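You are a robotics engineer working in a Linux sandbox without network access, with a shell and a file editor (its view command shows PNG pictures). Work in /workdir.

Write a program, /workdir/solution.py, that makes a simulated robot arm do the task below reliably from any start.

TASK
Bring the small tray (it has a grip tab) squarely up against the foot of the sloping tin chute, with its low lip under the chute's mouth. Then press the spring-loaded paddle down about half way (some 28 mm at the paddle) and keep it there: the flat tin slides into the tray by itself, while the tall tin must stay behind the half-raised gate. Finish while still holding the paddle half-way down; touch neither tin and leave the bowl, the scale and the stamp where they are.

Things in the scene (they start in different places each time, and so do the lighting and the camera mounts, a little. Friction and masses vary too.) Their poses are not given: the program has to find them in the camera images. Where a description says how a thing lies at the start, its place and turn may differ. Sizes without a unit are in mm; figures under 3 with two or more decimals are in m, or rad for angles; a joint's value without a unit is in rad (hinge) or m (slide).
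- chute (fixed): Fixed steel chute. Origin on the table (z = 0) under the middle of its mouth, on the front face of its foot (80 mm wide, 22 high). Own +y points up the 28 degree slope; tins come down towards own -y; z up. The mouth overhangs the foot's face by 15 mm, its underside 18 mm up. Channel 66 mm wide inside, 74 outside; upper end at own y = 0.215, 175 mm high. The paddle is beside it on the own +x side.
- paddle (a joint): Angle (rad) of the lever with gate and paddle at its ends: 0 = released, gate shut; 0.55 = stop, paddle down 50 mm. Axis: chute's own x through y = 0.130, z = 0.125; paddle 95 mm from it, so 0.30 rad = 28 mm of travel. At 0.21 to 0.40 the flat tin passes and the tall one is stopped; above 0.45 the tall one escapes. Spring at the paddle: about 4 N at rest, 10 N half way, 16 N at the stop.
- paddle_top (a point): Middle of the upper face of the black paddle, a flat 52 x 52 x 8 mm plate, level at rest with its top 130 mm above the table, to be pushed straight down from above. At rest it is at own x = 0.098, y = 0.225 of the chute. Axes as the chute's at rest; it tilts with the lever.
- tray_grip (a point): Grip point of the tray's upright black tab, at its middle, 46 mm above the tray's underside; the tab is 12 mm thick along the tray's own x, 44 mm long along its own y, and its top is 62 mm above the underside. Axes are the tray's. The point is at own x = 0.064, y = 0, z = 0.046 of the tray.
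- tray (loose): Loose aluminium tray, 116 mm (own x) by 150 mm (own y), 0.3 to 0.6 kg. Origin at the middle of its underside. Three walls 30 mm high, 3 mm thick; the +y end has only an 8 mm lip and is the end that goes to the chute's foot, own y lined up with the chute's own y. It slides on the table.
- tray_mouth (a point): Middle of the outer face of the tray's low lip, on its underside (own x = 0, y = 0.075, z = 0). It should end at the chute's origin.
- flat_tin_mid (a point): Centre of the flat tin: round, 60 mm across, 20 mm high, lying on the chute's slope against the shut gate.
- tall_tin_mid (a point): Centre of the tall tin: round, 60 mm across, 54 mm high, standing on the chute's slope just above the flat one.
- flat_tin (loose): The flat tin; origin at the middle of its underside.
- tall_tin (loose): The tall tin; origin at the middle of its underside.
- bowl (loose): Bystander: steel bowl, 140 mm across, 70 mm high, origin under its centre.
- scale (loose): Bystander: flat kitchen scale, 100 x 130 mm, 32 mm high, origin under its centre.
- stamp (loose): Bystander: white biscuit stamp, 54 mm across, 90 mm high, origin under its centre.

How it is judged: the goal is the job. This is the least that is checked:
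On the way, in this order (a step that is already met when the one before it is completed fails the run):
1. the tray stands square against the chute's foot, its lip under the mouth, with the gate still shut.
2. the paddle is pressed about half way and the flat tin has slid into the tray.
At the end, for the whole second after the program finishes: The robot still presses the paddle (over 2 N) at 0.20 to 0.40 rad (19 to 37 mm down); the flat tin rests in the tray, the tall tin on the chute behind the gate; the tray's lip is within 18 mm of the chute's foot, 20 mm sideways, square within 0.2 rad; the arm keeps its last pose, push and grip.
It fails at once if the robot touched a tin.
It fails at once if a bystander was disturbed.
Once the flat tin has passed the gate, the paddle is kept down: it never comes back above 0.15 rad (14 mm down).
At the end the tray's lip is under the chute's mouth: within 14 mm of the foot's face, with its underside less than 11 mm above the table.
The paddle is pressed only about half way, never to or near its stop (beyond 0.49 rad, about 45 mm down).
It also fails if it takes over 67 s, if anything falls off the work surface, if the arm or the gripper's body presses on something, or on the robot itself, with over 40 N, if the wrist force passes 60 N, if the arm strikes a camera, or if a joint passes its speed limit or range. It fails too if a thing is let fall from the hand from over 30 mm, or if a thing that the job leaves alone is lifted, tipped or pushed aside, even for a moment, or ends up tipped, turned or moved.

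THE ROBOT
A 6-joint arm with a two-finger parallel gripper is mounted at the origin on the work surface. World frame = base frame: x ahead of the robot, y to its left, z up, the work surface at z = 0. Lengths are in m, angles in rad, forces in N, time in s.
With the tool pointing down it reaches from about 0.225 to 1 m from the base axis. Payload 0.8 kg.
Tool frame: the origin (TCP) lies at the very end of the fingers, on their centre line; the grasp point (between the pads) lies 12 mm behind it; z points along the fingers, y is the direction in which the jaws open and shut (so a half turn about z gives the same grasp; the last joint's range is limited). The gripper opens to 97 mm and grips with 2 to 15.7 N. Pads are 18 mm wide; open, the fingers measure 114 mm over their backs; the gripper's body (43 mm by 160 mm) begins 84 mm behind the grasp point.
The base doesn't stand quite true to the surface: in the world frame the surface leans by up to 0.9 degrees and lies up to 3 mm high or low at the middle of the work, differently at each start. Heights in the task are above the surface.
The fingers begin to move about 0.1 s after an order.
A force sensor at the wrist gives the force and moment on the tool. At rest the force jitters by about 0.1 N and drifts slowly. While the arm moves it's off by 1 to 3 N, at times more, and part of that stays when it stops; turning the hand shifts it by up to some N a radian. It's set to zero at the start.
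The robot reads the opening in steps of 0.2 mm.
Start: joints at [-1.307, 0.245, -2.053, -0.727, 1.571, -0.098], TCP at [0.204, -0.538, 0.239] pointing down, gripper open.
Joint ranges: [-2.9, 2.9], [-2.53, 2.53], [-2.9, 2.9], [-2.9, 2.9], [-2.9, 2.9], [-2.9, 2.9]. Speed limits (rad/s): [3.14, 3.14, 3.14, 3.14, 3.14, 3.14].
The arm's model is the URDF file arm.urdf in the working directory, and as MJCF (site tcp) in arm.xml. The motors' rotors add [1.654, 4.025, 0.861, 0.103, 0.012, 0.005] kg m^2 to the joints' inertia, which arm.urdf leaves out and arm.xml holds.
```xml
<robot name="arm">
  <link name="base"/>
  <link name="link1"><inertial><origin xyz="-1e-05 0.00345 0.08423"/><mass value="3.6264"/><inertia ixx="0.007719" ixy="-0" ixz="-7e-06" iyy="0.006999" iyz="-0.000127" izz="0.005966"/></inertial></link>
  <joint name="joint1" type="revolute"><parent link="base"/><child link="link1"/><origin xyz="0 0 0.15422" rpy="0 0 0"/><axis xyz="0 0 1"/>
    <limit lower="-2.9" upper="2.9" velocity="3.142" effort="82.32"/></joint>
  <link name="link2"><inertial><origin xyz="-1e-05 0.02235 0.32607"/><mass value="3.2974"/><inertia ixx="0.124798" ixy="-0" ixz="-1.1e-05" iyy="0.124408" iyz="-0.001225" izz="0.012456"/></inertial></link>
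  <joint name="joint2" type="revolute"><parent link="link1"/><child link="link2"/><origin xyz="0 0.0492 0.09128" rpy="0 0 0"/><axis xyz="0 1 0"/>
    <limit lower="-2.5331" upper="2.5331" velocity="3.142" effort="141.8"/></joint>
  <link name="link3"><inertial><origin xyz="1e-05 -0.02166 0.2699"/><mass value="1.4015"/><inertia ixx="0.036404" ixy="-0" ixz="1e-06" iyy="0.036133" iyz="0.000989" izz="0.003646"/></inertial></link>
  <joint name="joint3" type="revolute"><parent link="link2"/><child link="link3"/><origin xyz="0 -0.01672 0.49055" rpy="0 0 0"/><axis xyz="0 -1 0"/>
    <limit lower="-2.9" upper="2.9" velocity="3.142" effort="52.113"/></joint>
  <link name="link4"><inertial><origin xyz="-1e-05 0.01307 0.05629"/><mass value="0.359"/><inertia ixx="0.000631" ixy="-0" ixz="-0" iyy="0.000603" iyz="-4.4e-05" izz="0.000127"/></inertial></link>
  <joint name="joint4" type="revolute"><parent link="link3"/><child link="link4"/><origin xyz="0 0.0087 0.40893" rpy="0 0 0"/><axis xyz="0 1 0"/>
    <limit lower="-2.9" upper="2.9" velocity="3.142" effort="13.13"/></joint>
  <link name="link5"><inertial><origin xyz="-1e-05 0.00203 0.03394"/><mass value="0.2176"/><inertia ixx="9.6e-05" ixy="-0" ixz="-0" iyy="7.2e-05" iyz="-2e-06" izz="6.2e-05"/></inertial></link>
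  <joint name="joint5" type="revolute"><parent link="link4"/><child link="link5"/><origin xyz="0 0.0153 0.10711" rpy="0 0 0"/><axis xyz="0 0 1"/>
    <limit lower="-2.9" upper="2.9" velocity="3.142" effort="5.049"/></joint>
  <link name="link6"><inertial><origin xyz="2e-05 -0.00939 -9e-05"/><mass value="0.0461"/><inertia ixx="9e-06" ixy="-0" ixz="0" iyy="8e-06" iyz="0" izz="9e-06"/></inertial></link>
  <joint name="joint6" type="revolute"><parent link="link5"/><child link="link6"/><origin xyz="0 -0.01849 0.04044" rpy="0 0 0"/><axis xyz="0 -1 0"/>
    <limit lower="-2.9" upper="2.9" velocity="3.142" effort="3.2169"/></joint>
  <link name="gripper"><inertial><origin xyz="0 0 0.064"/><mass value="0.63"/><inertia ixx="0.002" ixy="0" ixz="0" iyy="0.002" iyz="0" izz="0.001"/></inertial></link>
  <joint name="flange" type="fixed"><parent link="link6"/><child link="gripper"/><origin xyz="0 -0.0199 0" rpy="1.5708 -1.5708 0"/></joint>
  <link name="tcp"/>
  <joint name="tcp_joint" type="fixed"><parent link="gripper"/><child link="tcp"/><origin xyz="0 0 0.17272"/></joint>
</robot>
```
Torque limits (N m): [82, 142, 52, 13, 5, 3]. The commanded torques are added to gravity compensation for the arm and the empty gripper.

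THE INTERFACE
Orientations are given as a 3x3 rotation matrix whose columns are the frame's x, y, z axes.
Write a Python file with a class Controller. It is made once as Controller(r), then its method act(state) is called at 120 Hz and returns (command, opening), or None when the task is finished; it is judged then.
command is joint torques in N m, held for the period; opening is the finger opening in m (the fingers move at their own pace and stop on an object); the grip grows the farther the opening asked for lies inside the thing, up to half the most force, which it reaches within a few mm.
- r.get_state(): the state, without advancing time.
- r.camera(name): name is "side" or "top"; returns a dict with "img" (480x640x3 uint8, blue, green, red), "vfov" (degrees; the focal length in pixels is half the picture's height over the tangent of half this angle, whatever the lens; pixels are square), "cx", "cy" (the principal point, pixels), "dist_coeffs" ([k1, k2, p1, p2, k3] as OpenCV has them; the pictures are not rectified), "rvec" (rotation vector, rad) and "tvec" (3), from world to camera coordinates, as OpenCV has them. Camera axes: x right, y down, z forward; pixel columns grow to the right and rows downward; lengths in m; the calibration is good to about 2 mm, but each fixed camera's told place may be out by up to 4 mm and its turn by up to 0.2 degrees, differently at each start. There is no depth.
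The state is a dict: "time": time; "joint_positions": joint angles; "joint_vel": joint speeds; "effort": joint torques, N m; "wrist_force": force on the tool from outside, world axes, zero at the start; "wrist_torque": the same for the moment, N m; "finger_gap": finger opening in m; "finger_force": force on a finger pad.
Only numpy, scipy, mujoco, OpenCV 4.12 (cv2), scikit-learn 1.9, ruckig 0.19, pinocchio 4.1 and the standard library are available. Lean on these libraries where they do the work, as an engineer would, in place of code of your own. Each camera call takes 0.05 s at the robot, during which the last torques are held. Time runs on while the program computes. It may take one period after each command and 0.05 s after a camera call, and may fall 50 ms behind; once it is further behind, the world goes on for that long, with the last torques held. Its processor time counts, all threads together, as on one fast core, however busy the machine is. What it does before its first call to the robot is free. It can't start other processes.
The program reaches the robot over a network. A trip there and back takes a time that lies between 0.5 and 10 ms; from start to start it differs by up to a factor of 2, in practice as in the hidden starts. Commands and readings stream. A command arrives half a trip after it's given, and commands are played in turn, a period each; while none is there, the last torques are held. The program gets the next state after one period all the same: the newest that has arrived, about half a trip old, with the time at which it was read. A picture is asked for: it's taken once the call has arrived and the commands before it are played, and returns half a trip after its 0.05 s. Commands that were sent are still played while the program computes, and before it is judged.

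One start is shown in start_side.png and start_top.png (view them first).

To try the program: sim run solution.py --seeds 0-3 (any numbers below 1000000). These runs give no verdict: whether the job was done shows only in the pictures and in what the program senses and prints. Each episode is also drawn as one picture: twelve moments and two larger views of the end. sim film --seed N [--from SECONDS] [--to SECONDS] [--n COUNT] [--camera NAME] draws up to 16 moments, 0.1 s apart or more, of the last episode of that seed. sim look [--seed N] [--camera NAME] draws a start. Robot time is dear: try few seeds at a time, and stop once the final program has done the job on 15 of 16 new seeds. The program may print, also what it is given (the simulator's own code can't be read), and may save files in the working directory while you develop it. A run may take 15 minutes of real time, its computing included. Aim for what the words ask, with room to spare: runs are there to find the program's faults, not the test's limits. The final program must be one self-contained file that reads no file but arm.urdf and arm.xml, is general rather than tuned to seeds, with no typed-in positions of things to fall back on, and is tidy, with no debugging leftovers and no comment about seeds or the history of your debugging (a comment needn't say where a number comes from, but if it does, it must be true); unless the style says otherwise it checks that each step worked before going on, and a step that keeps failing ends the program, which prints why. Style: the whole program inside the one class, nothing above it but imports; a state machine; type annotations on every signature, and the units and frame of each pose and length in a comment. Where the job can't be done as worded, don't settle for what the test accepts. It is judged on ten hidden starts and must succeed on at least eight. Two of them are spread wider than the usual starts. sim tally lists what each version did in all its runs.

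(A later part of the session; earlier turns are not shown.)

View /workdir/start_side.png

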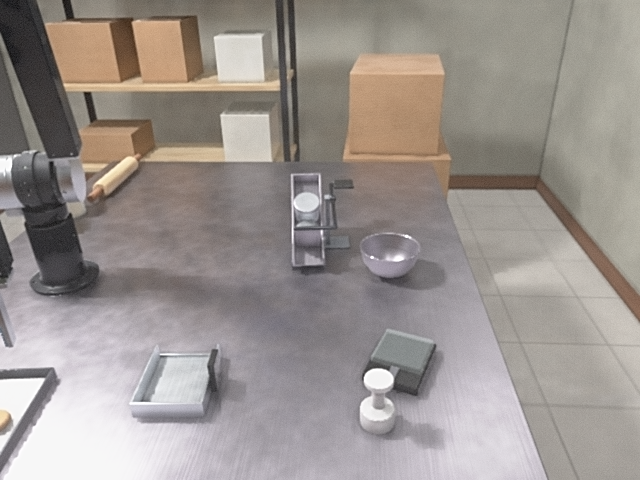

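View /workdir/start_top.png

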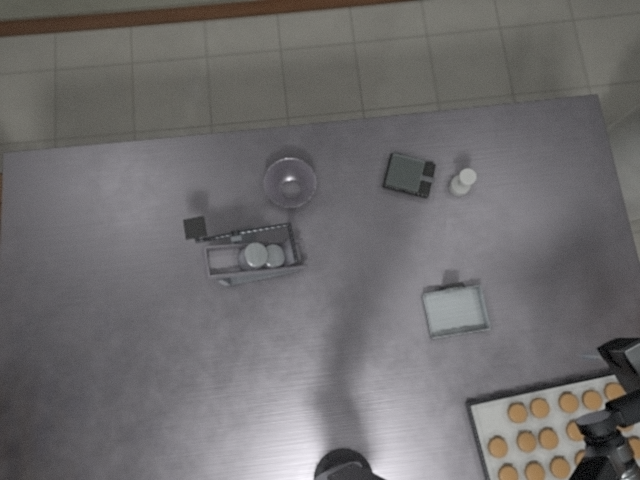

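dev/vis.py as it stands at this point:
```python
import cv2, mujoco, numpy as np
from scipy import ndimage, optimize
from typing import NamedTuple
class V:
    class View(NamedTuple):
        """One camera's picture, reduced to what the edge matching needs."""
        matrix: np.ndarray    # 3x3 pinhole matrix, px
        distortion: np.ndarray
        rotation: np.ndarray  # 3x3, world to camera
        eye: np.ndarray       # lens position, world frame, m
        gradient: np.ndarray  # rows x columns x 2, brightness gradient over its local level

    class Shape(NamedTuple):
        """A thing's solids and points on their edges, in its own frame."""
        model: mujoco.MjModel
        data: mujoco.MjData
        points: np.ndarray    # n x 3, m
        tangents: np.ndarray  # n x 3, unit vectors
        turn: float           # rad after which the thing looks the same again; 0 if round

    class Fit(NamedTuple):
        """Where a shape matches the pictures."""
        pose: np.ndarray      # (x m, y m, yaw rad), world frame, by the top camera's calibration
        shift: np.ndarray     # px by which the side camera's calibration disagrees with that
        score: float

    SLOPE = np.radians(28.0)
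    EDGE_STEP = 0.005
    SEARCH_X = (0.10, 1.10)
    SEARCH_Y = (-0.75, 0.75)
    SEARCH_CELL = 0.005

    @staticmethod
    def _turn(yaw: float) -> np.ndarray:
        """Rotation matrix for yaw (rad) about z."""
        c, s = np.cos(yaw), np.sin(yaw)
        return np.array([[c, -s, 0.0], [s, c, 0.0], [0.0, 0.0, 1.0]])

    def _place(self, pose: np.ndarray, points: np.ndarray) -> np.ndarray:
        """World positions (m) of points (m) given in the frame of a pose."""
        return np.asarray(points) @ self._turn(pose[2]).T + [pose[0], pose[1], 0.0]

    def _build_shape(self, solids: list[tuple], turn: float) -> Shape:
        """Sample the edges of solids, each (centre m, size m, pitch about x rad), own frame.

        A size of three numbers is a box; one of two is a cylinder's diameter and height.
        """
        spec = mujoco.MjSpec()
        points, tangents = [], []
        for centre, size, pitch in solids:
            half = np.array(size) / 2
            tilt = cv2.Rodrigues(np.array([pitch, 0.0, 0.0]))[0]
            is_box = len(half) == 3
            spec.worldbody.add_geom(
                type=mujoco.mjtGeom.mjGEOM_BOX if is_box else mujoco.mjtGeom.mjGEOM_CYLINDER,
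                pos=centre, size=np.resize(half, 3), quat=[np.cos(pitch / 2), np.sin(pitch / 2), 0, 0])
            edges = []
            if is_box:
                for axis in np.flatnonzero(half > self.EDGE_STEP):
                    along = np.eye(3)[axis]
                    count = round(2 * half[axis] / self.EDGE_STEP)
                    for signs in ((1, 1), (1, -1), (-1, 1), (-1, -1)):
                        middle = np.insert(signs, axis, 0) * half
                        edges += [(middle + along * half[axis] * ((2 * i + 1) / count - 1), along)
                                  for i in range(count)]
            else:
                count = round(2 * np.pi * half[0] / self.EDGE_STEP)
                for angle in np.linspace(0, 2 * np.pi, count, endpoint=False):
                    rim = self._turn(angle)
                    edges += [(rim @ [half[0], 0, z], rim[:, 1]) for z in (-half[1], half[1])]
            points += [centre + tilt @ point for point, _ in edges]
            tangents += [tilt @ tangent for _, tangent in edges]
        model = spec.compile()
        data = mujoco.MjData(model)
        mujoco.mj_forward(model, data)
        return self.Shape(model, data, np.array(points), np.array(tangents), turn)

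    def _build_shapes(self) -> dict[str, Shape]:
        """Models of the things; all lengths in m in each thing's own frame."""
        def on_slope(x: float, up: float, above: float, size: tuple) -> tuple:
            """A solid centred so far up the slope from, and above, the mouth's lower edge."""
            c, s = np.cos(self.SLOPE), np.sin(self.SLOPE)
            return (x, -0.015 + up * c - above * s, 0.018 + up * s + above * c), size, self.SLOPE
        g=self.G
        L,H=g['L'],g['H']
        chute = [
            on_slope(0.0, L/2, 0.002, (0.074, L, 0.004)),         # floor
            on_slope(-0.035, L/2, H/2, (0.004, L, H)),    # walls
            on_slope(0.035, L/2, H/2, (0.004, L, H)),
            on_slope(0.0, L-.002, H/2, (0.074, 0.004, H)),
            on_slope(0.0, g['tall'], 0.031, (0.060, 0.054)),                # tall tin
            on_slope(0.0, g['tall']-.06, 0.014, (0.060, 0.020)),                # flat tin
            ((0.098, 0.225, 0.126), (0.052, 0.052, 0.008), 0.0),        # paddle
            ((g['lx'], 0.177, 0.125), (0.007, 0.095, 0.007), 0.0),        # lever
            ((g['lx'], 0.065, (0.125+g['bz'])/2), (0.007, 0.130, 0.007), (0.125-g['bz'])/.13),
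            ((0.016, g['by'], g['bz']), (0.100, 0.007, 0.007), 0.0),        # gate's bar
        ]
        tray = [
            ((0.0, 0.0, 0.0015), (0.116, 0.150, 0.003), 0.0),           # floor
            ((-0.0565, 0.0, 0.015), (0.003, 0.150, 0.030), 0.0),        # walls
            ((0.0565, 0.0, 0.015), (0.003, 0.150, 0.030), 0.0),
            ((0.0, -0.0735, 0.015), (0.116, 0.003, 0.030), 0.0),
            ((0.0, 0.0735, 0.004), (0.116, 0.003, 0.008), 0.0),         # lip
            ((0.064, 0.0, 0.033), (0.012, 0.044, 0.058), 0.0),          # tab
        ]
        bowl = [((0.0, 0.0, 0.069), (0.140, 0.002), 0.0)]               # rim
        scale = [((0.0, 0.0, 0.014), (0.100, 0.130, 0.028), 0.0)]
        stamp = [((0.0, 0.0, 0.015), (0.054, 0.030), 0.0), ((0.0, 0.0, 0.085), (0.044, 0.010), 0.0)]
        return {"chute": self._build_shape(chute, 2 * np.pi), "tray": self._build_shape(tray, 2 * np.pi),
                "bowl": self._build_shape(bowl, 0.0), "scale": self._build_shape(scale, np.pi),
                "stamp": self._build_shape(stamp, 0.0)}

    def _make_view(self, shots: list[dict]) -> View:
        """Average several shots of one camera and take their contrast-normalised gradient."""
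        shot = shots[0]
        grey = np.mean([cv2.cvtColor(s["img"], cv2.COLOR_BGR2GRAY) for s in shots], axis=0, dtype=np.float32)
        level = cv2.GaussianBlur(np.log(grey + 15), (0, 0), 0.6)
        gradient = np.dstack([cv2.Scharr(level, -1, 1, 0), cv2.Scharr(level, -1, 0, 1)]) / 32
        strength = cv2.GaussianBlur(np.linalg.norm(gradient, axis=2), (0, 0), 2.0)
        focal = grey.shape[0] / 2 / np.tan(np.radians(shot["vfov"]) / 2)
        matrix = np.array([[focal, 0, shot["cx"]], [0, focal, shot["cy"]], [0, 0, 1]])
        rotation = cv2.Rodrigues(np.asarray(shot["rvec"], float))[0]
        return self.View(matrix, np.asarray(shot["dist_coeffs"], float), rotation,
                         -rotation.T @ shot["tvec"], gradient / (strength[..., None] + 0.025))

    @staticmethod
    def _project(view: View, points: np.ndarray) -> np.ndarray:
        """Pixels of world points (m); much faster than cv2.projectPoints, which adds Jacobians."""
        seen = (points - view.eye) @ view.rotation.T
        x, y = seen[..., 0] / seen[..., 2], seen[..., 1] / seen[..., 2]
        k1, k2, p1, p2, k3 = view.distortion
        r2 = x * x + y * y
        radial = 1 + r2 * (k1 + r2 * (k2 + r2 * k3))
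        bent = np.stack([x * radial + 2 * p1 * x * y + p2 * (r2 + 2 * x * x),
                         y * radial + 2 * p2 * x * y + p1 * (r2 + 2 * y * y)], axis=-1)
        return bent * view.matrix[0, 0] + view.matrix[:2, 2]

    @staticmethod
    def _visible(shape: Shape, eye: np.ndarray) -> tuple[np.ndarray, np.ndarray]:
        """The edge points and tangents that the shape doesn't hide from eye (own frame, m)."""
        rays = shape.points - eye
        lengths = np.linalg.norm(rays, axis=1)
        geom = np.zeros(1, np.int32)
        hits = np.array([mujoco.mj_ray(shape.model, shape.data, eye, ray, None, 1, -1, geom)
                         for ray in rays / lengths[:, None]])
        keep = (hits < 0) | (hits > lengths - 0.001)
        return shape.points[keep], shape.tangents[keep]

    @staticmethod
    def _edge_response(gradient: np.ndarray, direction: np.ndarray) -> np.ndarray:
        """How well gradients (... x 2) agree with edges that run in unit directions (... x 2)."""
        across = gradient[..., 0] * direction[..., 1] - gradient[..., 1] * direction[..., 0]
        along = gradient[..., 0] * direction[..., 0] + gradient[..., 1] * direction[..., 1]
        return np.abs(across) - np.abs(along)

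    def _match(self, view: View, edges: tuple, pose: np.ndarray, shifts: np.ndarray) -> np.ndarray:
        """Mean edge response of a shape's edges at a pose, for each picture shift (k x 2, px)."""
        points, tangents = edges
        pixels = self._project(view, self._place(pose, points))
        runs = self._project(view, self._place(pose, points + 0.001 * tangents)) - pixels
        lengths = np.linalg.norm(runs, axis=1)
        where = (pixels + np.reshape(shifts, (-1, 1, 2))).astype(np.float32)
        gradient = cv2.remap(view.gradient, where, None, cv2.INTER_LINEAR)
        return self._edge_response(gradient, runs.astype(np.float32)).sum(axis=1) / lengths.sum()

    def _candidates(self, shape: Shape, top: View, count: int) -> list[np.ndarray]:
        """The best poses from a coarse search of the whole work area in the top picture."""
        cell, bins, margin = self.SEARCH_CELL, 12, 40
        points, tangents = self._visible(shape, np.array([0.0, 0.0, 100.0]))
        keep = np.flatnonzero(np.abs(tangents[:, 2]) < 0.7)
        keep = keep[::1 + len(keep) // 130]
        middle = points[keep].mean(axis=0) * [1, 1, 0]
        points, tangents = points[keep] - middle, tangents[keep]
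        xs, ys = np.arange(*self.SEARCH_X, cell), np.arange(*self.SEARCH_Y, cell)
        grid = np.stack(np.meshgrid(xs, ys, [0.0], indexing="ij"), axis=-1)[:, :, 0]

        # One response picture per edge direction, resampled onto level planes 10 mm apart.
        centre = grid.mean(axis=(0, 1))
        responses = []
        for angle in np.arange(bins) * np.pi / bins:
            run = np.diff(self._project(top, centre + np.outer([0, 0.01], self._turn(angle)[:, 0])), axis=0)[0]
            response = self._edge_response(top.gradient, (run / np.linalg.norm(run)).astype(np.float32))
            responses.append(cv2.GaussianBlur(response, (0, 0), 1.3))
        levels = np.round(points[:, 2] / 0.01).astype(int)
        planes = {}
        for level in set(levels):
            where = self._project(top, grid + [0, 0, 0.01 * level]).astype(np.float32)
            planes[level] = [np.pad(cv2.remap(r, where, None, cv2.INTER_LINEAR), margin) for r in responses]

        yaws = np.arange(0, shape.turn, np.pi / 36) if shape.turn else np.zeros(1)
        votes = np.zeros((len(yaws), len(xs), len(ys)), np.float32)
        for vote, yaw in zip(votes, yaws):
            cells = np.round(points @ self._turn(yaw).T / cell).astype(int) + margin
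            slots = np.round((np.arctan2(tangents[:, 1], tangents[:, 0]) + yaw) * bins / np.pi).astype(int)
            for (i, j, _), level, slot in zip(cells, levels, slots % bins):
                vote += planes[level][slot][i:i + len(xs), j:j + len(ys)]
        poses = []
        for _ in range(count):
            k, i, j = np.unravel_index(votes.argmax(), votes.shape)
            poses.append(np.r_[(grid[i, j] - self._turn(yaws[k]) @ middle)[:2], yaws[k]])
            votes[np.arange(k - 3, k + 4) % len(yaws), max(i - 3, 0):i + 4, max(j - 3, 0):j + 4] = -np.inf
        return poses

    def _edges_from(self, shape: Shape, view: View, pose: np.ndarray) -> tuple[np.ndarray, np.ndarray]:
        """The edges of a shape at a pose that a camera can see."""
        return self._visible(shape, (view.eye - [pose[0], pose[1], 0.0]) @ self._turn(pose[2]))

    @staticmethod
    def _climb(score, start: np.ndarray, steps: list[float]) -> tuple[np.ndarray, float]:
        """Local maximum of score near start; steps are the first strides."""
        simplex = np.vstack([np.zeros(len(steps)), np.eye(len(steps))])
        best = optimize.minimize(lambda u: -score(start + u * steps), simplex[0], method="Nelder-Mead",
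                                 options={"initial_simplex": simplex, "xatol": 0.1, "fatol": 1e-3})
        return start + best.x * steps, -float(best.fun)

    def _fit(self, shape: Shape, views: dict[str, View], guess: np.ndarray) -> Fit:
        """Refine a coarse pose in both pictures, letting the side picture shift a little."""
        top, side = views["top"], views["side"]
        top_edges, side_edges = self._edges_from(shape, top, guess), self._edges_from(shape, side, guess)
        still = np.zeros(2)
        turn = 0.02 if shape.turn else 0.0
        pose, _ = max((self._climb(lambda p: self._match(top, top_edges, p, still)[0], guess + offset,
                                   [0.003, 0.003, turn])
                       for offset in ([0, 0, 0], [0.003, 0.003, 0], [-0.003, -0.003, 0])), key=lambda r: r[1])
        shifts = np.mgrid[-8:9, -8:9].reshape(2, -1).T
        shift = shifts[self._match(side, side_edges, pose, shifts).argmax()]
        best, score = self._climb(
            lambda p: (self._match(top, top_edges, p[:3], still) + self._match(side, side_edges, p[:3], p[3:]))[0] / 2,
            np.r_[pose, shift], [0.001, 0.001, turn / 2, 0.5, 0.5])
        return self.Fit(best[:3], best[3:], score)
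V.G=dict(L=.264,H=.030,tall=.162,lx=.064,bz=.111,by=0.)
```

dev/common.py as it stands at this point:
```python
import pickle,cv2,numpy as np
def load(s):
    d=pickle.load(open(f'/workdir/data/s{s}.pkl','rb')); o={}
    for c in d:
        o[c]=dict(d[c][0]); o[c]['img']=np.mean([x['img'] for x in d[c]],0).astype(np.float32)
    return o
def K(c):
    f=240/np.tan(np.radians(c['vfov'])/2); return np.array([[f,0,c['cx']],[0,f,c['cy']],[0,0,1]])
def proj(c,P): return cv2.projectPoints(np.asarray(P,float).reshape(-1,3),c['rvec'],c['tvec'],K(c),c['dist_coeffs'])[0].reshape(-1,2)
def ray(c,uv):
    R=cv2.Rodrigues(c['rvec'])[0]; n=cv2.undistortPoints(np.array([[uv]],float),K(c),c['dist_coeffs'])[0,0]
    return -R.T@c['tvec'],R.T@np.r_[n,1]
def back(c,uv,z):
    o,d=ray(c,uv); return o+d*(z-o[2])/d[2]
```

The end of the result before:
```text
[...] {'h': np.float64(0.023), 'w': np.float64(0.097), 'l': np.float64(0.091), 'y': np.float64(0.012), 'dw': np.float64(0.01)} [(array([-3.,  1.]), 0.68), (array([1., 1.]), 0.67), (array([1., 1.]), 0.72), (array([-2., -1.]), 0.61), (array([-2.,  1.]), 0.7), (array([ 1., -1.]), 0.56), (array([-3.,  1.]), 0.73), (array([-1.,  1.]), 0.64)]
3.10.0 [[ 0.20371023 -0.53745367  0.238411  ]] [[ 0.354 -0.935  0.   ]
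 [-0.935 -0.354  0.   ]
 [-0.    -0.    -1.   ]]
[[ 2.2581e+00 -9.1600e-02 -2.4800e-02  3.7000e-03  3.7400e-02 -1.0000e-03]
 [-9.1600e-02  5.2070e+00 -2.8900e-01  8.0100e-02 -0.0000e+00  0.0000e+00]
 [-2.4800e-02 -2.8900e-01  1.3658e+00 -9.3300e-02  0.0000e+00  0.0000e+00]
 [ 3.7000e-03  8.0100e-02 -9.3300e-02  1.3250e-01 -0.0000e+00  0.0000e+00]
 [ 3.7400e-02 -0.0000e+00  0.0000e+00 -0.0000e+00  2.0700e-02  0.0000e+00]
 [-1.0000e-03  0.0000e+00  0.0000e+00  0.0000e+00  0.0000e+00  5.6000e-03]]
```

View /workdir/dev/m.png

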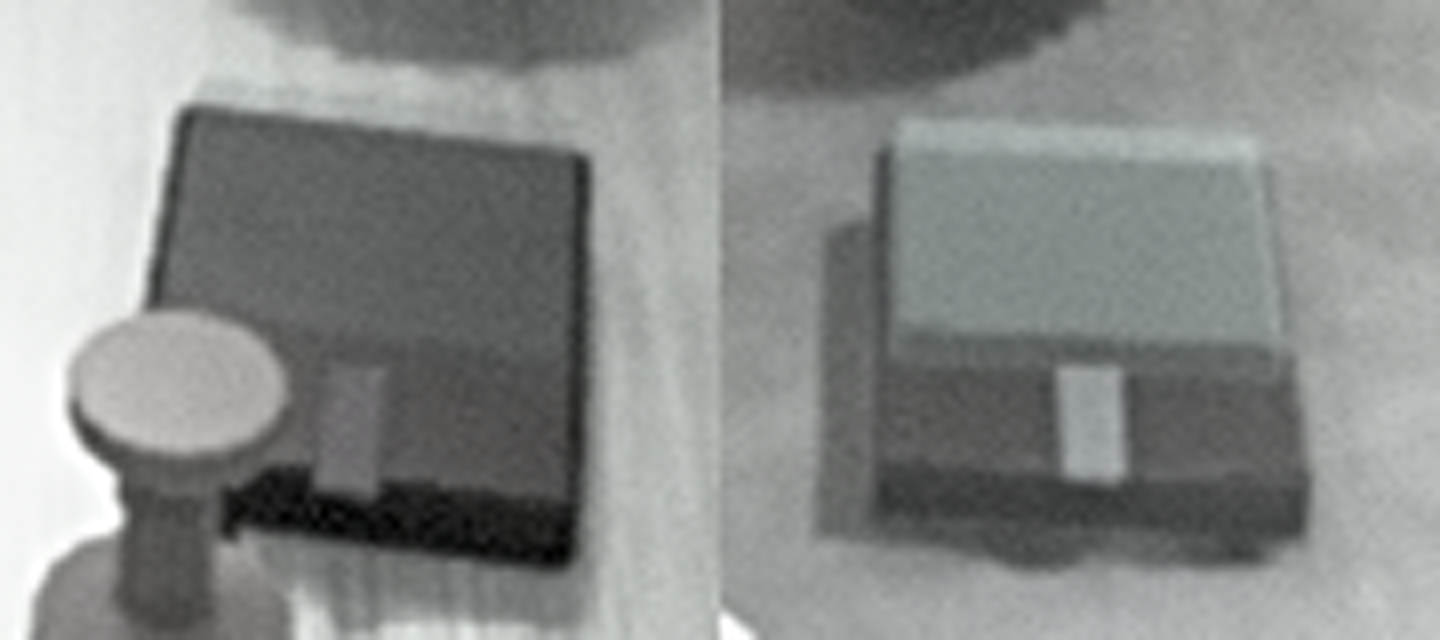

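```bash
cd /workdir; cat > dev/head.py <<'E'
import itertools
from collections.abc import Callable, Generator
from typing import NamedTuple

import cv2
import mujoco
import numpy as np
import ruckig
from scipy import optimize


class Controller:
    """Slides the tray to the chute by its tab, then holds the paddle half way down.

    A state machine: each state is a generator that yields once per control period and
    returns the next state. Units are m, rad, N and s unless a comment says otherwise.
    A *pose* is (x m, y m, yaw rad) of a thing on the table, in the world frame.
    A *hand pose* is (x m, y m, z m, yaw rad) of the downward TCP, in the world frame;
    its yaw is that of the tool's x axis, so the jaws move at right angles to it.
    """

    class Failure(Exception):
        """A step that could not be made to work."""

@@TYPES@@
    PERIOD = 1 / 120                          # s

    # Geometry, m, in the own frame of the thing named.
    TRAY_GRIP = np.array([0.064, 0.0, 0.046])
    TRAY_LIP = np.array([0.0, 0.075, 0.0])
    TRAY_OUTLINE = (((0.0, 0.0), (0.058, 0.075)),     # (centre, half sizes): the tray,
                    ((0.068, 0.0), (0.020, 0.022)))   # and its tab with the fingers on it
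    TAB_THICKNESS = 0.012
    PADDLE_TOP = np.array([0.098, 0.225, 0.130])      # chute frame
    SLOPE = np.radians(28.0)

    # Vision.
    EDGE_STEP = 0.005                         # m between model points along an edge
    SEARCH_X = (0.10, 1.05)                   # m, world frame: the arm's working area
    SEARCH_Y = (-0.75, 0.75)
    SEARCH_CELL = 0.005                       # m
    MIN_SCORE = 0.35                          # least edge response that counts as a sighting

    # Motion. Limits are (m/s, m/s^2, rad/s, rad/s^2).
    FREE = (0.30, 0.7, 1.0, 2.5)
    NEAR = (0.10, 0.4, 0.5, 1.5)
    SLIDE = (0.06, 0.15, 0.25, 0.6)
    FEEL = (0.012, 0.1, 0.2, 0.5)
    TRAVEL_Z = 0.23                           # m, TCP height that clears everything
    GRIP_Z = 0.040                            # m, TCP height on the tab, above the tray's wall
    TAB_OPENING = 0.042                       # m
    STAGING_GAP = 0.050                       # m from lip to foot before the final approach
    CLEARANCE = 0.035                         # m wanted between the tray and other things
    PRESS_DEPTH = 0.027                       # m below first touch
    TRIES = 3

    # Servo, per unit of inertia.
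    STIFFNESS = 500.0                         # 1/s^2
    DAMPING = 36.0                            # 1/s
    INTEGRAL = 2500.0                         # 1/s^3
    TORQUE_LIMIT = np.array([82.0, 142.0, 52.0, 13.0, 5.0, 3.0])    # N m

    def __init__(self, r: object) -> None:
        cv2.setNumThreads(1)
        self.robot = r
        self.arm = mujoco.MjModel.from_xml_path("arm.xml")
        self.arm.opt.gravity[:] = 0.0         # the robot compensates gravity itself
        self.arm_data = mujoco.MjData(self.arm)
        self.shapes = self._build_shapes()
        self.fits: dict[str, Controller.Fit] = {}
        self.attempts: dict[str, int] = {}

        self.sensed = r.get_state()
        self.dt = self.PERIOD
        self.force = np.zeros(3)              # N, world frame, smoothed
        self.force_zero = np.zeros(3)
        self.q_goal = np.array(self.sensed["joint_positions"], float)
        self.integral = np.zeros(6)           # N m
        self.goal = self._hand()              # hand pose, with its rates below
        self.goal_speed = np.zeros(4)
        self.goal_accel = np.zeros(4)
        self.rise = 0.0                       # m added to the goal's z to follow the table
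        self.sliding = False
        self.opening = float(self.sensed["finger_gap"])
        self.state = self._survey()

    def act(self, state: dict) -> tuple[np.ndarray, float] | None:
        """Advance the state machine by one period; gives (torques N m, opening m) or None."""
        self.dt = float(np.clip(state["time"] - self.sensed["time"], 0.0, 2 * self.PERIOD))
        self.sensed = state
        self.force += 0.25 * (np.asarray(state["wrist_force"]) - self.force)
        while self.state is not None:
            try:
                next(self.state)
                return self._servo(), self.opening
            except StopIteration as transition:
                self.state = transition.value
            except self.Failure as failure:
                print(f"Stopped at {state['time']:.1f} s: {failure}")
                self.state = None
        return None

    # ---------------------------------------------------------------- states

    def _survey(self) -> Generator:
        """Find all the things before the arm moves."""
        views = yield from self._look(4)
        self.fits = self._find_all(views)
        missing = [name for name in self.shapes if name not in self.fits or self.fits[name].score < self.MIN_SCORE]
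        if missing:
            self._retry(f"cannot find the {', '.join(missing)}")
            return self._survey()
        print({n:(f.pose.round(3),f.shift.round(1),round(f.score,2)) for n,f in self.fits.items()})
        yield from self._wait(0.1)
        return self._grip_tab()

    def _grip_tab(self) -> Generator:
        """Come down over the tab and close the fingers on it."""
        tray = self.fits["tray"].pose
        self.opening = self.TAB_OPENING
        self.hand_turn = self._jaw_yaw(self._place(tray, self.TRAY_GRIP), tray[2] + np.pi / 2) - tray[2]
        grip = self._hand_on_tab(tray)
        yield from self._move(self._at_height(grip, max(self.goal[2], 0.15)), self.FREE)
        yield from self._move(self._at_height(grip, 0.08), self.FREE)
        yield from self._tare()
        blocked = yield from self._move(grip, self.NEAR, lambda: self._load()[2] > 6.0)
        yield from self._tare()
        self.opening = 0.0
        yield from self._wait(1.0)
        print('grip',blocked,self.sensed['finger_gap'],self.sensed['finger_force'],self._load())
        return self._slide_tray()

    def _slide_tray(self) -> Generator:
        """Slide the tray clear of the other things to just in front of the chute."""
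        route = self._plan_route(self.fits["tray"].pose, self._tray_goal(self.STAGING_GAP))
        print(route)
        self.sliding = True
        for pose in route:
            yield from self._move(self._hand_on_tab(pose), self.SLIDE)
        yield from self._wait(0.3)
        views = yield from self._look(3)
        print('staged',self._dock_error(self._refit_tray(views, route[-1])))
        return self._dock_tray()

    def _dock_tray(self) -> Generator:
        """Push the tray on until it meets the foot."""
        ahead = self._turn(self.fits["chute"].pose[2])[:, 1]
        yield from self._move(self._hand_on_tab(self._tray_goal(0.025)), self.SLIDE)
        hit = yield from self._move(self._hand_on_tab(self._tray_goal(-0.012)), self.FEEL, lambda: -self._load() @ ahead > 7)
        print('hit',hit,self._load())
        self.sliding = False
        self.opening = self.TAB_OPENING
        yield from self._wait(0.7)
        yield from self._move(self._at_height(self.goal, self.TRAVEL_Z), self.FREE)
        return self._press()

    def _press(self) -> Generator:
        chute = self.fits["chute"].pose
        top = self._place(chute, self.PADDLE_TOP)
        hand = np.r_[top, self._jaw_yaw(top, chute[2])]
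        self.opening = 0.0
        yield from self._move(self._at_height(hand, self.TRAVEL_Z), self.FREE)
        yield from self._wait(0.3)
        views = yield from self._look(3)
        print('docked',self._dock_error(self._refit_tray(views, self._tray_goal(0.0))))
        yield from self._move(self._at_height(hand, 0.148), self.NEAR)
        yield from self._tare()
        hit = yield from self._move(self._at_height(hand, 0.112), self.FEEL, lambda: self._load()[2] > 2.5)
        z = self._hand()[2]
        print('paddle',hit,z,self.goal)
        yield from self._move(self._at_height(hand, z - self.PRESS_DEPTH), (0.03,.2,.2,.5))
        yield from self._wait(1.5)
        print(self._load(),self._hand())
        views = yield from self._look(2)
        yield from self._wait(0.3)
        return None

    def _retry(self, reason: str) -> None:
        """Count a failed attempt, and give up once the same thing has failed too often."""
        self.attempts[reason] = self.attempts.get(reason, 0) + 1
        if self.attempts[reason] >= self.TRIES:
            raise self.Failure(reason)
        print(f"Trying again: {reason}")

    # ---------------------------------------------------------------- task geometry

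    def _tray_goal(self, gap: float) -> np.ndarray:
        """Pose of the tray when square to the chute with its lip gap (m) short of the foot."""
        chute = self.fits["chute"].pose
        return np.r_[self._place(chute, -self.TRAY_LIP - [0.0, gap, 0.0])[:2], chute[2]]

    def _dock_error(self, tray: np.ndarray) -> np.ndarray:
        """The lip of a tray pose in the chute's frame: (sideways m, forward m, turn rad)."""
        chute = self.fits["chute"].pose
        lip = (self._place(tray, self.TRAY_LIP) - [chute[0], chute[1], 0.0]) @ self._turn(chute[2])
        return np.r_[lip[:2], self._wrap(tray[2] - chute[2])]

    def _hand_on_tab(self, tray: np.ndarray) -> np.ndarray:
        """Hand pose that holds the tab of a tray at a pose."""
        return np.r_[self._place(tray, self.TRAY_GRIP)[:2], self.GRIP_Z, tray[2] + self.hand_turn]

    @staticmethod
    def _at_height(hand: np.ndarray, z: float) -> np.ndarray:
        """A hand pose moved to height z (m)."""
        return np.r_[hand[:2], z, hand[3]]

    @staticmethod
    def _wrap(angle: float) -> float:
        """An angle (rad) brought into -pi to pi."""
        return (angle + np.pi) % (2 * np.pi) - np.pi

    @staticmethod
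    def _jaw_yaw(point: np.ndarray, yaw: float) -> float:
        """Yaw (rad), or its half turn, whichever keeps the last joint nearer zero at a world point (m)."""
        bearing = np.arctan2(point[1], point[0])
        return bearing + (yaw - bearing + np.pi / 2) % np.pi - np.pi / 2

    def _plan_route(self, start: np.ndarray, end: np.ndarray) -> list[np.ndarray]:
        """Tray poses leading from start to end, by a detour if that keeps further from things."""
        end = np.r_[end[:2], start[2] + self._wrap(end[2] - start[2])]
        others = np.vstack([self._place(fit.pose, self.shapes[name].points)[:, :2]
                            for name, fit in self.fits.items() if name != "tray"])
        others = np.unique(np.round(others / 0.008), axis=0) * 0.008

        def clearance(poses: np.ndarray) -> np.ndarray:
            """Distance (m) from the tray at each pose to the nearest other thing."""
            dx, dy = others[:, 0] - poses[:, :1], others[:, 1] - poses[:, 1:2]
            c, s = np.cos(poses[:, 2:]), np.sin(poses[:, 2:])
            x, y = c * dx + s * dy, c * dy - s * dx
            return np.min([np.maximum(np.abs(x - cx) - hx, np.abs(y - cy) - hy).min(axis=1)
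                           for (cx, cy), (hx, hy) in self.TRAY_OUTLINE], axis=0)

        def cost(route: list[np.ndarray]) -> float:
            """Length of a route (m), plus penalties for corners and for passing close to things."""
            legs = list(itertools.pairwise([start, *route]))
            room = clearance(np.vstack([np.linspace(a, b, 24 // len(legs)) for a, b in legs]))
            squeeze = np.maximum(wanted - room.min(), 0.0)
            return sum(np.linalg.norm((b - a) * [1, 1, 0.1]) + 0.05 for a, b in legs) + 20 * squeeze

        wanted = min(self.CLEARANCE, *clearance(np.array([start, end])))
        routes = [[end]]
        if cost(routes[0]) > np.linalg.norm((end - start) * [1, 1, 0.1]) + 0.1:
            offsets = np.linspace(-0.08, 0.08, 5)
            routes += [[start + (end - start) * [share, share, turn] + [dx, dy, 0.0], end]
                       for share, turn, dx, dy in itertools.product((0.0, 0.5, 1.0), (0.0, 0.5, 1.0), offsets, offsets)]
        return min(routes, key=cost)

    # ---------------------------------------------------------------- motion

    def _wait(self, seconds: float) -> Generator:
        """Hold the goal for a time."""
        until = self.sensed["time"] + seconds
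        while self.sensed["time"] < until:
            yield

    def _tare(self) -> Generator:
        """Let the arm settle, then take the wrist force as zero."""
        yield from self._wait(0.35)
        self.force_zero = self.force.copy()

    def _load(self) -> np.ndarray:
        """Force on the tool since the last tare, N, world frame."""
        return self.force - self.force_zero

    def _move(self, target: np.ndarray, limits: tuple, stop: Callable[[], bool] | None = None) -> Generator:
        """Go straight to a hand pose; returns True if stop() ended the move early."""
        speed, accel, turn_speed, turn_accel = limits
        request = ruckig.InputParameter(4)
        request.current_position, request.target_position = list(self.goal), list(target)
        request.max_velocity = [speed] * 3 + [turn_speed]
        request.max_acceleration = [accel] * 3 + [turn_accel]
        request.max_jerk = [8 * accel] * 3 + [8 * turn_accel]
        request.synchronization = ruckig.Synchronization.Phase
        path = ruckig.Trajectory(4)
        ruckig.Ruckig(4).calculate(request, path)
        elapsed, stopped = 0.0, False
        while elapsed < path.duration and not stopped:
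            elapsed = min(elapsed + self.dt, path.duration)
            self.goal, self.goal_speed, self.goal_accel = map(np.array, path.at_time(elapsed))
            yield
            stopped = stop is not None and stop()
        self.goal_speed, self.goal_accel = np.zeros(4), np.zeros(4)
        return stopped

    def _kinematics(self, q: np.ndarray) -> tuple[np.ndarray, np.ndarray, np.ndarray]:
        """TCP position (m), rotation and 6x6 Jacobian, world frame, at joint angles q (rad)."""
        self.arm_data.qpos[:] = q
        mujoco.mj_kinematics(self.arm, self.arm_data)
        mujoco.mj_comPos(self.arm, self.arm_data)
        tcp, jacobian = self.arm_data.site("tcp"), np.zeros((6, 6))
        mujoco.mj_jacSite(self.arm, self.arm_data, jacobian[:3], jacobian[3:], tcp.id)
        return tcp.xpos.copy(), tcp.xmat.reshape(3, 3).copy(), jacobian

    def _hand(self) -> np.ndarray:
        """The measured hand pose."""
        position, rotation, _ = self._kinematics(self.sensed["joint_positions"])
        return np.r_[position, np.arctan2(rotation[1, 0], rotation[0, 0])]

    def _servo(self) -> np.ndarray:
        """Joint torques (N m) that track the goal: inverse kinematics, then computed torque."""
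        if self.sliding:
            self.rise = np.clip(self.rise + 0.002 * (self._load()[2] - 0.5) * self.dt, -0.012, 0.012)
        position, rotation, jacobian = self._kinematics(self.q_goal)
        wanted = self._turn(self.goal[3]) @ np.diag([1.0, -1.0, -1.0])
        error = np.r_[self.goal[:3] + [0.0, 0.0, self.rise] - position, cv2.Rodrigues(wanted @ rotation.T)[0].ravel()]
        rates = [np.insert(rate, 3, [0.0, 0.0]) for rate in (self.goal_speed, self.goal_accel)]
        step, speed, accel = np.linalg.solve(jacobian, np.column_stack([error, *rates])).T
        self.q_goal += step

        lag = self.q_goal - self.sensed["joint_positions"]
        data = self.arm_data
        data.qvel[:] = speed
        data.qacc[:] = accel + self.STIFFNESS * lag + self.DAMPING * (speed - self.sensed["joint_vel"])
        mujoco.mj_inverse(self.arm, data)
        push = np.zeros(6)
        mujoco.mj_mulM(self.arm, data, push, self.INTEGRAL * lag * self.dt)
        self.integral = np.clip(self.integral + push, -0.3 * self.TORQUE_LIMIT, 0.3 * self.TORQUE_LIMIT)
        return np.clip(data.qfrc_inverse + self.integral, -self.TORQUE_LIMIT, self.TORQUE_LIMIT)

    # ---------------------------------------------------------------- vision

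    def _look(self, count: int) -> Generator:
        """Take count shots with each camera, servoing in between; returns the views by name."""
        shots = {"top": [], "side": []}
        for _, name in itertools.product(range(count), shots):
            shots[name].append(self.robot.camera(name))
            yield from self._wait(0.1)
        return {name: self._make_view(taken) for name, taken in shots.items()}

    def _find_all(self, views: dict[str, View]) -> dict[str, Fit]:
        """Fit every thing, choosing the best set of matches in which no two share a place."""
        top = views["top"]
        chute = max((self._fit(self.shapes["chute"], views, guess)
                     for guess in self._candidates(self.shapes["chute"], top, 3, np.empty((0, 3)))),
                    key=lambda fit: fit.score)
        taken = self._place(chute.pose, self.shapes["chute"].points)
        options = {name: [self._fit(shape, views, guess) for guess in self._candidates(shape, top, 8, taken)]
                   for name, shape in self.shapes.items() if name != "chute"}
        self.options=options

        def merit(fits: tuple) -> float:
            """Total score, less one for each pair that overlaps."""
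            return sum(fit.score for fit in fits) - sum(
                np.hypot(*(a.pose - b.pose)[:2]) < 0.07 for a, b in itertools.combinations(fits, 2))

        return {"chute": chute, **dict(zip(options, max(itertools.product(*options.values()), key=merit)))}

    def _refit_tray(self, views: dict[str, View], guess: np.ndarray) -> np.ndarray:
        """Pose of a tray near the chute, by the same calibration as the chute's."""
        shifts = {"top": np.zeros(2), "side": self.fits["chute"].shift}
        edges = {name: self._edges_from(self.shapes["tray"], view, guess) for name, view in views.items()}

        def score(pose: np.ndarray) -> float:
            """Mean edge response in the two views."""
            return np.mean([self._match(views[name], edges[name], pose, shifts[name]) for name in views])

        starts = [guess + offset for offset in itertools.product((-.008,-.004,0,.004,.008),(-.008,-.004,0,.004,.008),np.arange(-3,4)*.06)]
        pose, quality = max((self._climb(score,s,[.003,.003,.03]) for s in sorted(starts,key=score)[-3:]),key=lambda r:r[1])
        print('quality',quality)
        return pose

E
cat > dev/mk.py <<'E'
v=open('/workdir/dev/vis.py').read(); h=open('/workdir/dev/head.py').read()
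types=v[v.index('    class View'):v.index('    SLOPE =')]
body=v[v.index('    @staticmethod\n    def _turn'):v.index('V.G=')]
a=body.index("        g=self.G"); b=body.index("        tray = [")
body=body[:a]+'''
        chute = [
            on_slope(0.0, 0.1315, 0.002, (0.074, 0.263, 0.004)),        # floor
            on_slope(-0.035, 0.1315, 0.0145, (0.004, 0.263, 0.029)),    # walls
            on_slope(0.035, 0.1315, 0.0145, (0.004, 0.263, 0.029)),
            on_slope(0.0, 0.261, 0.0145, (0.074, 0.004, 0.029)),
            on_slope(0.0, 0.149, 0.031, (0.060, 0.054)),                # tall tin
            on_slope(0.0, 0.089, 0.014, (0.060, 0.020)),                # flat tin
            ((0.098, 0.225, 0.126), (0.052, 0.052, 0.008), 0.0),        # paddle
            ((0.064, 0.177, 0.125), (0.007, 0.095, 0.007), 0.0),        # lever
            ((0.064, 0.065, 0.1175), (0.007, 0.130, 0.007), 0.115),
            ((0.016, 0.0, 0.110), (0.100, 0.007, 0.007), 0.0),          # gate's bar
        ]
'''+body[b:]
body=body.replace("scale = [((0.0, 0.0, 0.014), (0.100, 0.130, 0.028), 0.0)]","""scale = [
            ((0.0, 0.0, 0.011), (0.100, 0.130, 0.022), 0.0),            # body
            ((0.0, 0.013, 0.027), (0.092, 0.092, 0.010), 0.0),          # platter
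            ((0.0, -0.049, 0.023), (0.016, 0.032, 0.002), 0.0),         # display
        ]""").replace("(scale, np.pi)","(scale, 2 * np.pi)")
body=body.replace("top: View, count: int)","top: View, count: int, taken: np.ndarray)")
body=body.replace('''in the top picture."""''','''in the top picture.

        Places near the taken points (world frame, m) are left out.
        """''')
body=body.replace("        poses = []\n","""        nearest, _ = spatial.KDTree(taken[:, :2]).query(grid[..., :2], distance_upper_bound=0.025)
        votes[:, np.isfinite(nearest)] = -np.inf
        poses = []
""").replace("np.arange(k - 3, k + 4) % len(yaws), max(i - 3, 0):i + 4, max(j - 3, 0):j + 4","np.arange(k - 4, k + 5) % len(yaws), max(i - 5, 0):i + 6, max(j - 5, 0):j + 6")
body=body.replace("def _climb(score, start","def _climb(score: Callable[[np.ndarray], float], start")
body=body.replace("return self.Fit(best[:3], best[3:], score)","return self.Fit(np.r_[best[:2], self._wrap(best[2])], best[3:], score)")
open('/workdir/solution.py','w').write(h.replace('@@TYPES@@',types.rstrip()+'\n').replace('import optimize','import optimize, spatial')+body)
E
python dev/mk.py
cat > dev/wrap.py <<'E'

import pickle, os, time
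_Base=Controller
class _R:
    def __init__(s,r): s.r=r; s.shots=[]
    def get_state(s): return s.r.get_state()
    def camera(s,n):
        x=s.r.camera(n); s.shots.append((s.t,n,x)); return x
class Controller(_Base):
    def __init__(s,r):
        s.log=[]; s.rr=_R(r); super().__init__(s.rr)
    def act(s,st):
        s.rr.t=st['time']
        out=super().act(st)
        if out is None or st['time']>64:
            f={n:tuple(f) for n,f in s.fits.items()}
            name='%.3f'%s.rr.shots[0][2]['tvec'][2]+'_%.3f'%s.rr.shots[0][2]['rvec'][0]
            pickle.dump((s.log,s.rr.shots,f),open(f'/workdir/data/run_{name}.pkl','wb')); print('log',name); return None
        s.log.append(dict(st,tau=out[0],qg=s.q_goal.copy(),goal=s.goal.copy(),hand=s._hand(),rise=s.rise,load=s._load(),integ=s.integral.copy(),name=s.state.__name__))
        return out
E
cat > dev/tv2.py <<'E'
import sys,os; os.chdir('/workdir'); sys.path.insert(0,'.')
from solution import *
import pickle,time,glob
class R:
    def get_state(s): return dict(time=0,joint_positions=np.array([-1.307, 0.245, -2.053, -0.727, 1.571, -0.098]),finger_gap=.097)
v=Controller(R())
for s in [0,1,2,3,5,7,8,11,12,13,14,16]:
    d=pickle.load(open(f'data/s{s}.pkl','rb')); t=time.process_time()
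    views={c:v._make_view(d[c]) for c in d}
    v.fits=v._find_all(views); t=time.process_time()-t
    print(s,round(t,1),*[f"{n} {f.pose.round(2)} {f.shift.round(0)} {f.score:.2f} |" for n,f in v.fits.items()])
    print('    tray opts',sorted([(round(f.score,2),int(1000*np.hypot(*(f.pose-v.fits['tray'].pose)[:2]))) for f in v.options['tray']])[::-1][:4], np.round(v._plan_route(v.fits['tray'].pose,v._tray_goal(.05)),2).tolist())
E
export OMP_NUM_THREADS=1; python dev/tv2.py
```

```text
0 3.0 chute [ 0.51 -0.04 -0.2 ] [-2. -1.] 0.66 | tray [ 0.49 -0.4  -0.37] [-0.  2.] 0.81 | bowl [ 0.79 -0.01  0.  ] [-4.  0.] 0.64 | scale [ 0.78 -0.21 -0.4 ] [-1.  0.] 0.66 | stamp [ 0.7  -0.33  0.  ] [-2.  1.] 0.82 |
    tray opts [(0.81, 0), (0.62, 6), (0.45, 343), (0.44, 342)] [[0.49, -0.17, -0.2]]
1 2.7 chute [0.55 0.09 0.17] [4. 2.] 0.66 | tray [ 0.5  -0.35  0.23] [5. 4.] 0.74 | bowl [0.77 0.03 0.  ] [2. 3.] 0.66 | scale [ 0.72 -0.2   0.27] [2. 5.] 0.70 | stamp [ 0.67 -0.39  0.  ] [3. 6.] 0.85 |
    tray opts [(0.74, 0), (0.57, 16), (0.44, 268), (0.42, 421)] [[0.54, -0.11, 0.2], [0.58, -0.03, 0.17]]
2 2.8 chute [ 0.51 -0.02 -0.16] [-1.  1.] 0.74 | tray [ 0.59 -0.25  0.14] [-2.  2.] 0.78 | bowl [0.79 0.06 0.  ] [-4. -0.] 0.89 | scale [ 0.76 -0.21 -0.17] [-2.  5.] 0.77 | stamp [ 0.71 -0.35  0.  ] [-1.  2.] 0.79 |
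    tray opts [(0.78, 0), (0.6, 5), (0.46, 166), (0.43, 171)] [[0.49, -0.14, -0.16]]
3 2.6 chute [0.51 0.05 0.04] [1. 2.] 0.72 | tray [ 0.4  -0.24  0.07] [1. 4.] 0.70 | bowl [0.81 0.04 0.  ] [2. 1.] 0.91 | scale [ 0.78 -0.21 -0.17] [ 0. -0.] 0.68 | stamp [ 0.72 -0.42  0.  ] [-1.  0.] 0.77 |
    tray opts [(0.7, 0), (0.58, 0), (0.45, 370), (0.44, 369)] [[0.52, -0.08, 0.04]]
5 2.5 chute [ 0.5  -0.03 -0.09] [0. 0.] 0.70 | tray [ 0.55 -0.41  0.38] [1. 5.] 0.80 | bowl [0.81 0.03 0.  ] [ 1. -1.] 0.70 | scale [ 0.77 -0.23 -0.18] [2. 1.] 0.77 | stamp [ 0.67 -0.36  0.  ] [2. 3.] 0.82 |
    tray opts [(0.8, 0), (0.6, 0), (0.49, 275), (0.45, 277)] [[0.49, -0.15, -0.09]]
7 2.6 chute [ 0.42  0.09 -0.1 ] [-2. -1.] 0.62 | tray [ 0.47 -0.35 -0.04] [-1.  0.] 0.69 | bowl [0.74 0.01 0.  ] [-3. -2.] 0.84 | scale [ 0.76 -0.19 -0.05] [-1.  3.] 0.76 | stamp [ 0.65 -0.41  0.  ] [-1.  1.] 0.85 |
    tray opts [(0.69, 0), (0.56, 6), (0.51, 313), (0.49, 28)] [[0.41, -0.03, -0.1]]
8 3.0 chute [0.44 0.05 0.11] [-0.  1.] 0.76 | tray [ 0.38 -0.33 -0.25] [-4.  1.] 0.63 | bowl [ 0.82 -0.02  0.  ] [-3.  2.] 0.71 | scale [ 0.77 -0.18  0.06] [-1.  2.] 0.76 | stamp [ 0.65 -0.38  0.  ] [-1.  1.] 0.75 |
    tray opts [(0.63, 0), (0.53, 0), (0.5, 411), (0.46, 415)] [[0.46, -0.08, 0.11]]
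11 3.3 chute [ 0.5  -0.05 -0.18] [2. 0.] 0.59 | tray [ 0.46 -0.31 -0.18] [0. 1.] 0.51 | bowl [0.74 0.   0.  ] [-1. -1.] 0.66 | scale [ 0.76 -0.23 -0.01] [2. 4.] 0.74 | stamp [ 0.65 -0.38  0.  ] [ 3. -1.] 0.74 |
    tray opts [(0.55, 306), (0.51, 0), (0.48, 307), (0.4, 322)] [[0.47, -0.18, -0.18]]
12 2.6 chute [ 0.45  0.02 -0.13] [-3.  0.] 0.79 | tray [ 0.48 -0.19 -0.2 ] [-3. -1.] 0.76 | bowl [0.78 0.04 0.  ] [-4. -1.] 0.72 | scale [ 0.78 -0.2   0.28] [-1.  1.] 0.71 | stamp [ 0.69 -0.31  0.  ] [1. 2.] 0.57 |
    tray opts [(0.76, 0), (0.58, 1), (0.46, 320), (0.44, 292)] [[0.43, -0.11, -0.13]]
13 2.6 chute [ 0.53 -0.06 -0.1 ] [-2. -0.] 0.75 | tray [ 0.48 -0.18 -0.06] [-4. -0.] 0.66 | bowl [ 0.77 -0.01  0.  ] [-3.  2.] 0.80 | scale [ 0.75 -0.24 -0.13] [-3.  0.] 0.73 | stamp [ 0.7  -0.36  0.  ] [-3.  0.] 0.77 |
    tray opts [(0.66, 0), (0.48, 6), (0.47, 264), (0.45, 262)] [[0.52, -0.18, -0.1]]
14 2.6 chute [ 0.57 -0.07  0.15] [0. 2.] 0.85 | tray [ 0.61 -0.24  0.18] [-0.  4.] 0.68 | bowl [0.79 0.01 0.  ] [-1.  1.] 0.78 | scale [ 0.78 -0.23  0.21] [-0.  1.] 0.69 | stamp [0.56 0.1  0.  ] [0. 2.] 0.43 |
    tray opts [(0.68, 0), (0.54, 1), (0.54, 1), (0.46, 168)] [[0.59, -0.19, 0.15]]
16 3.1 chute [ 0.41  0.13 -0.06] [-0.  0.] 0.77 | tray [ 0.51 -0.21  0.15] [-1. -3.] 0.76 | bowl [0.83 0.04 0.  ] [-0. -1.] 0.83 | scale [ 0.76 -0.22 -0.01] [ 1. -2.] 0.68 | stamp [ 0.7  -0.34  0.  ] [ 0. -4.] 0.88 |
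    tray opts [(0.76, 0), (0.56, 6), (0.43, 244), (0.38, 268)] [[0.4, 0.0, -0.06]]
```

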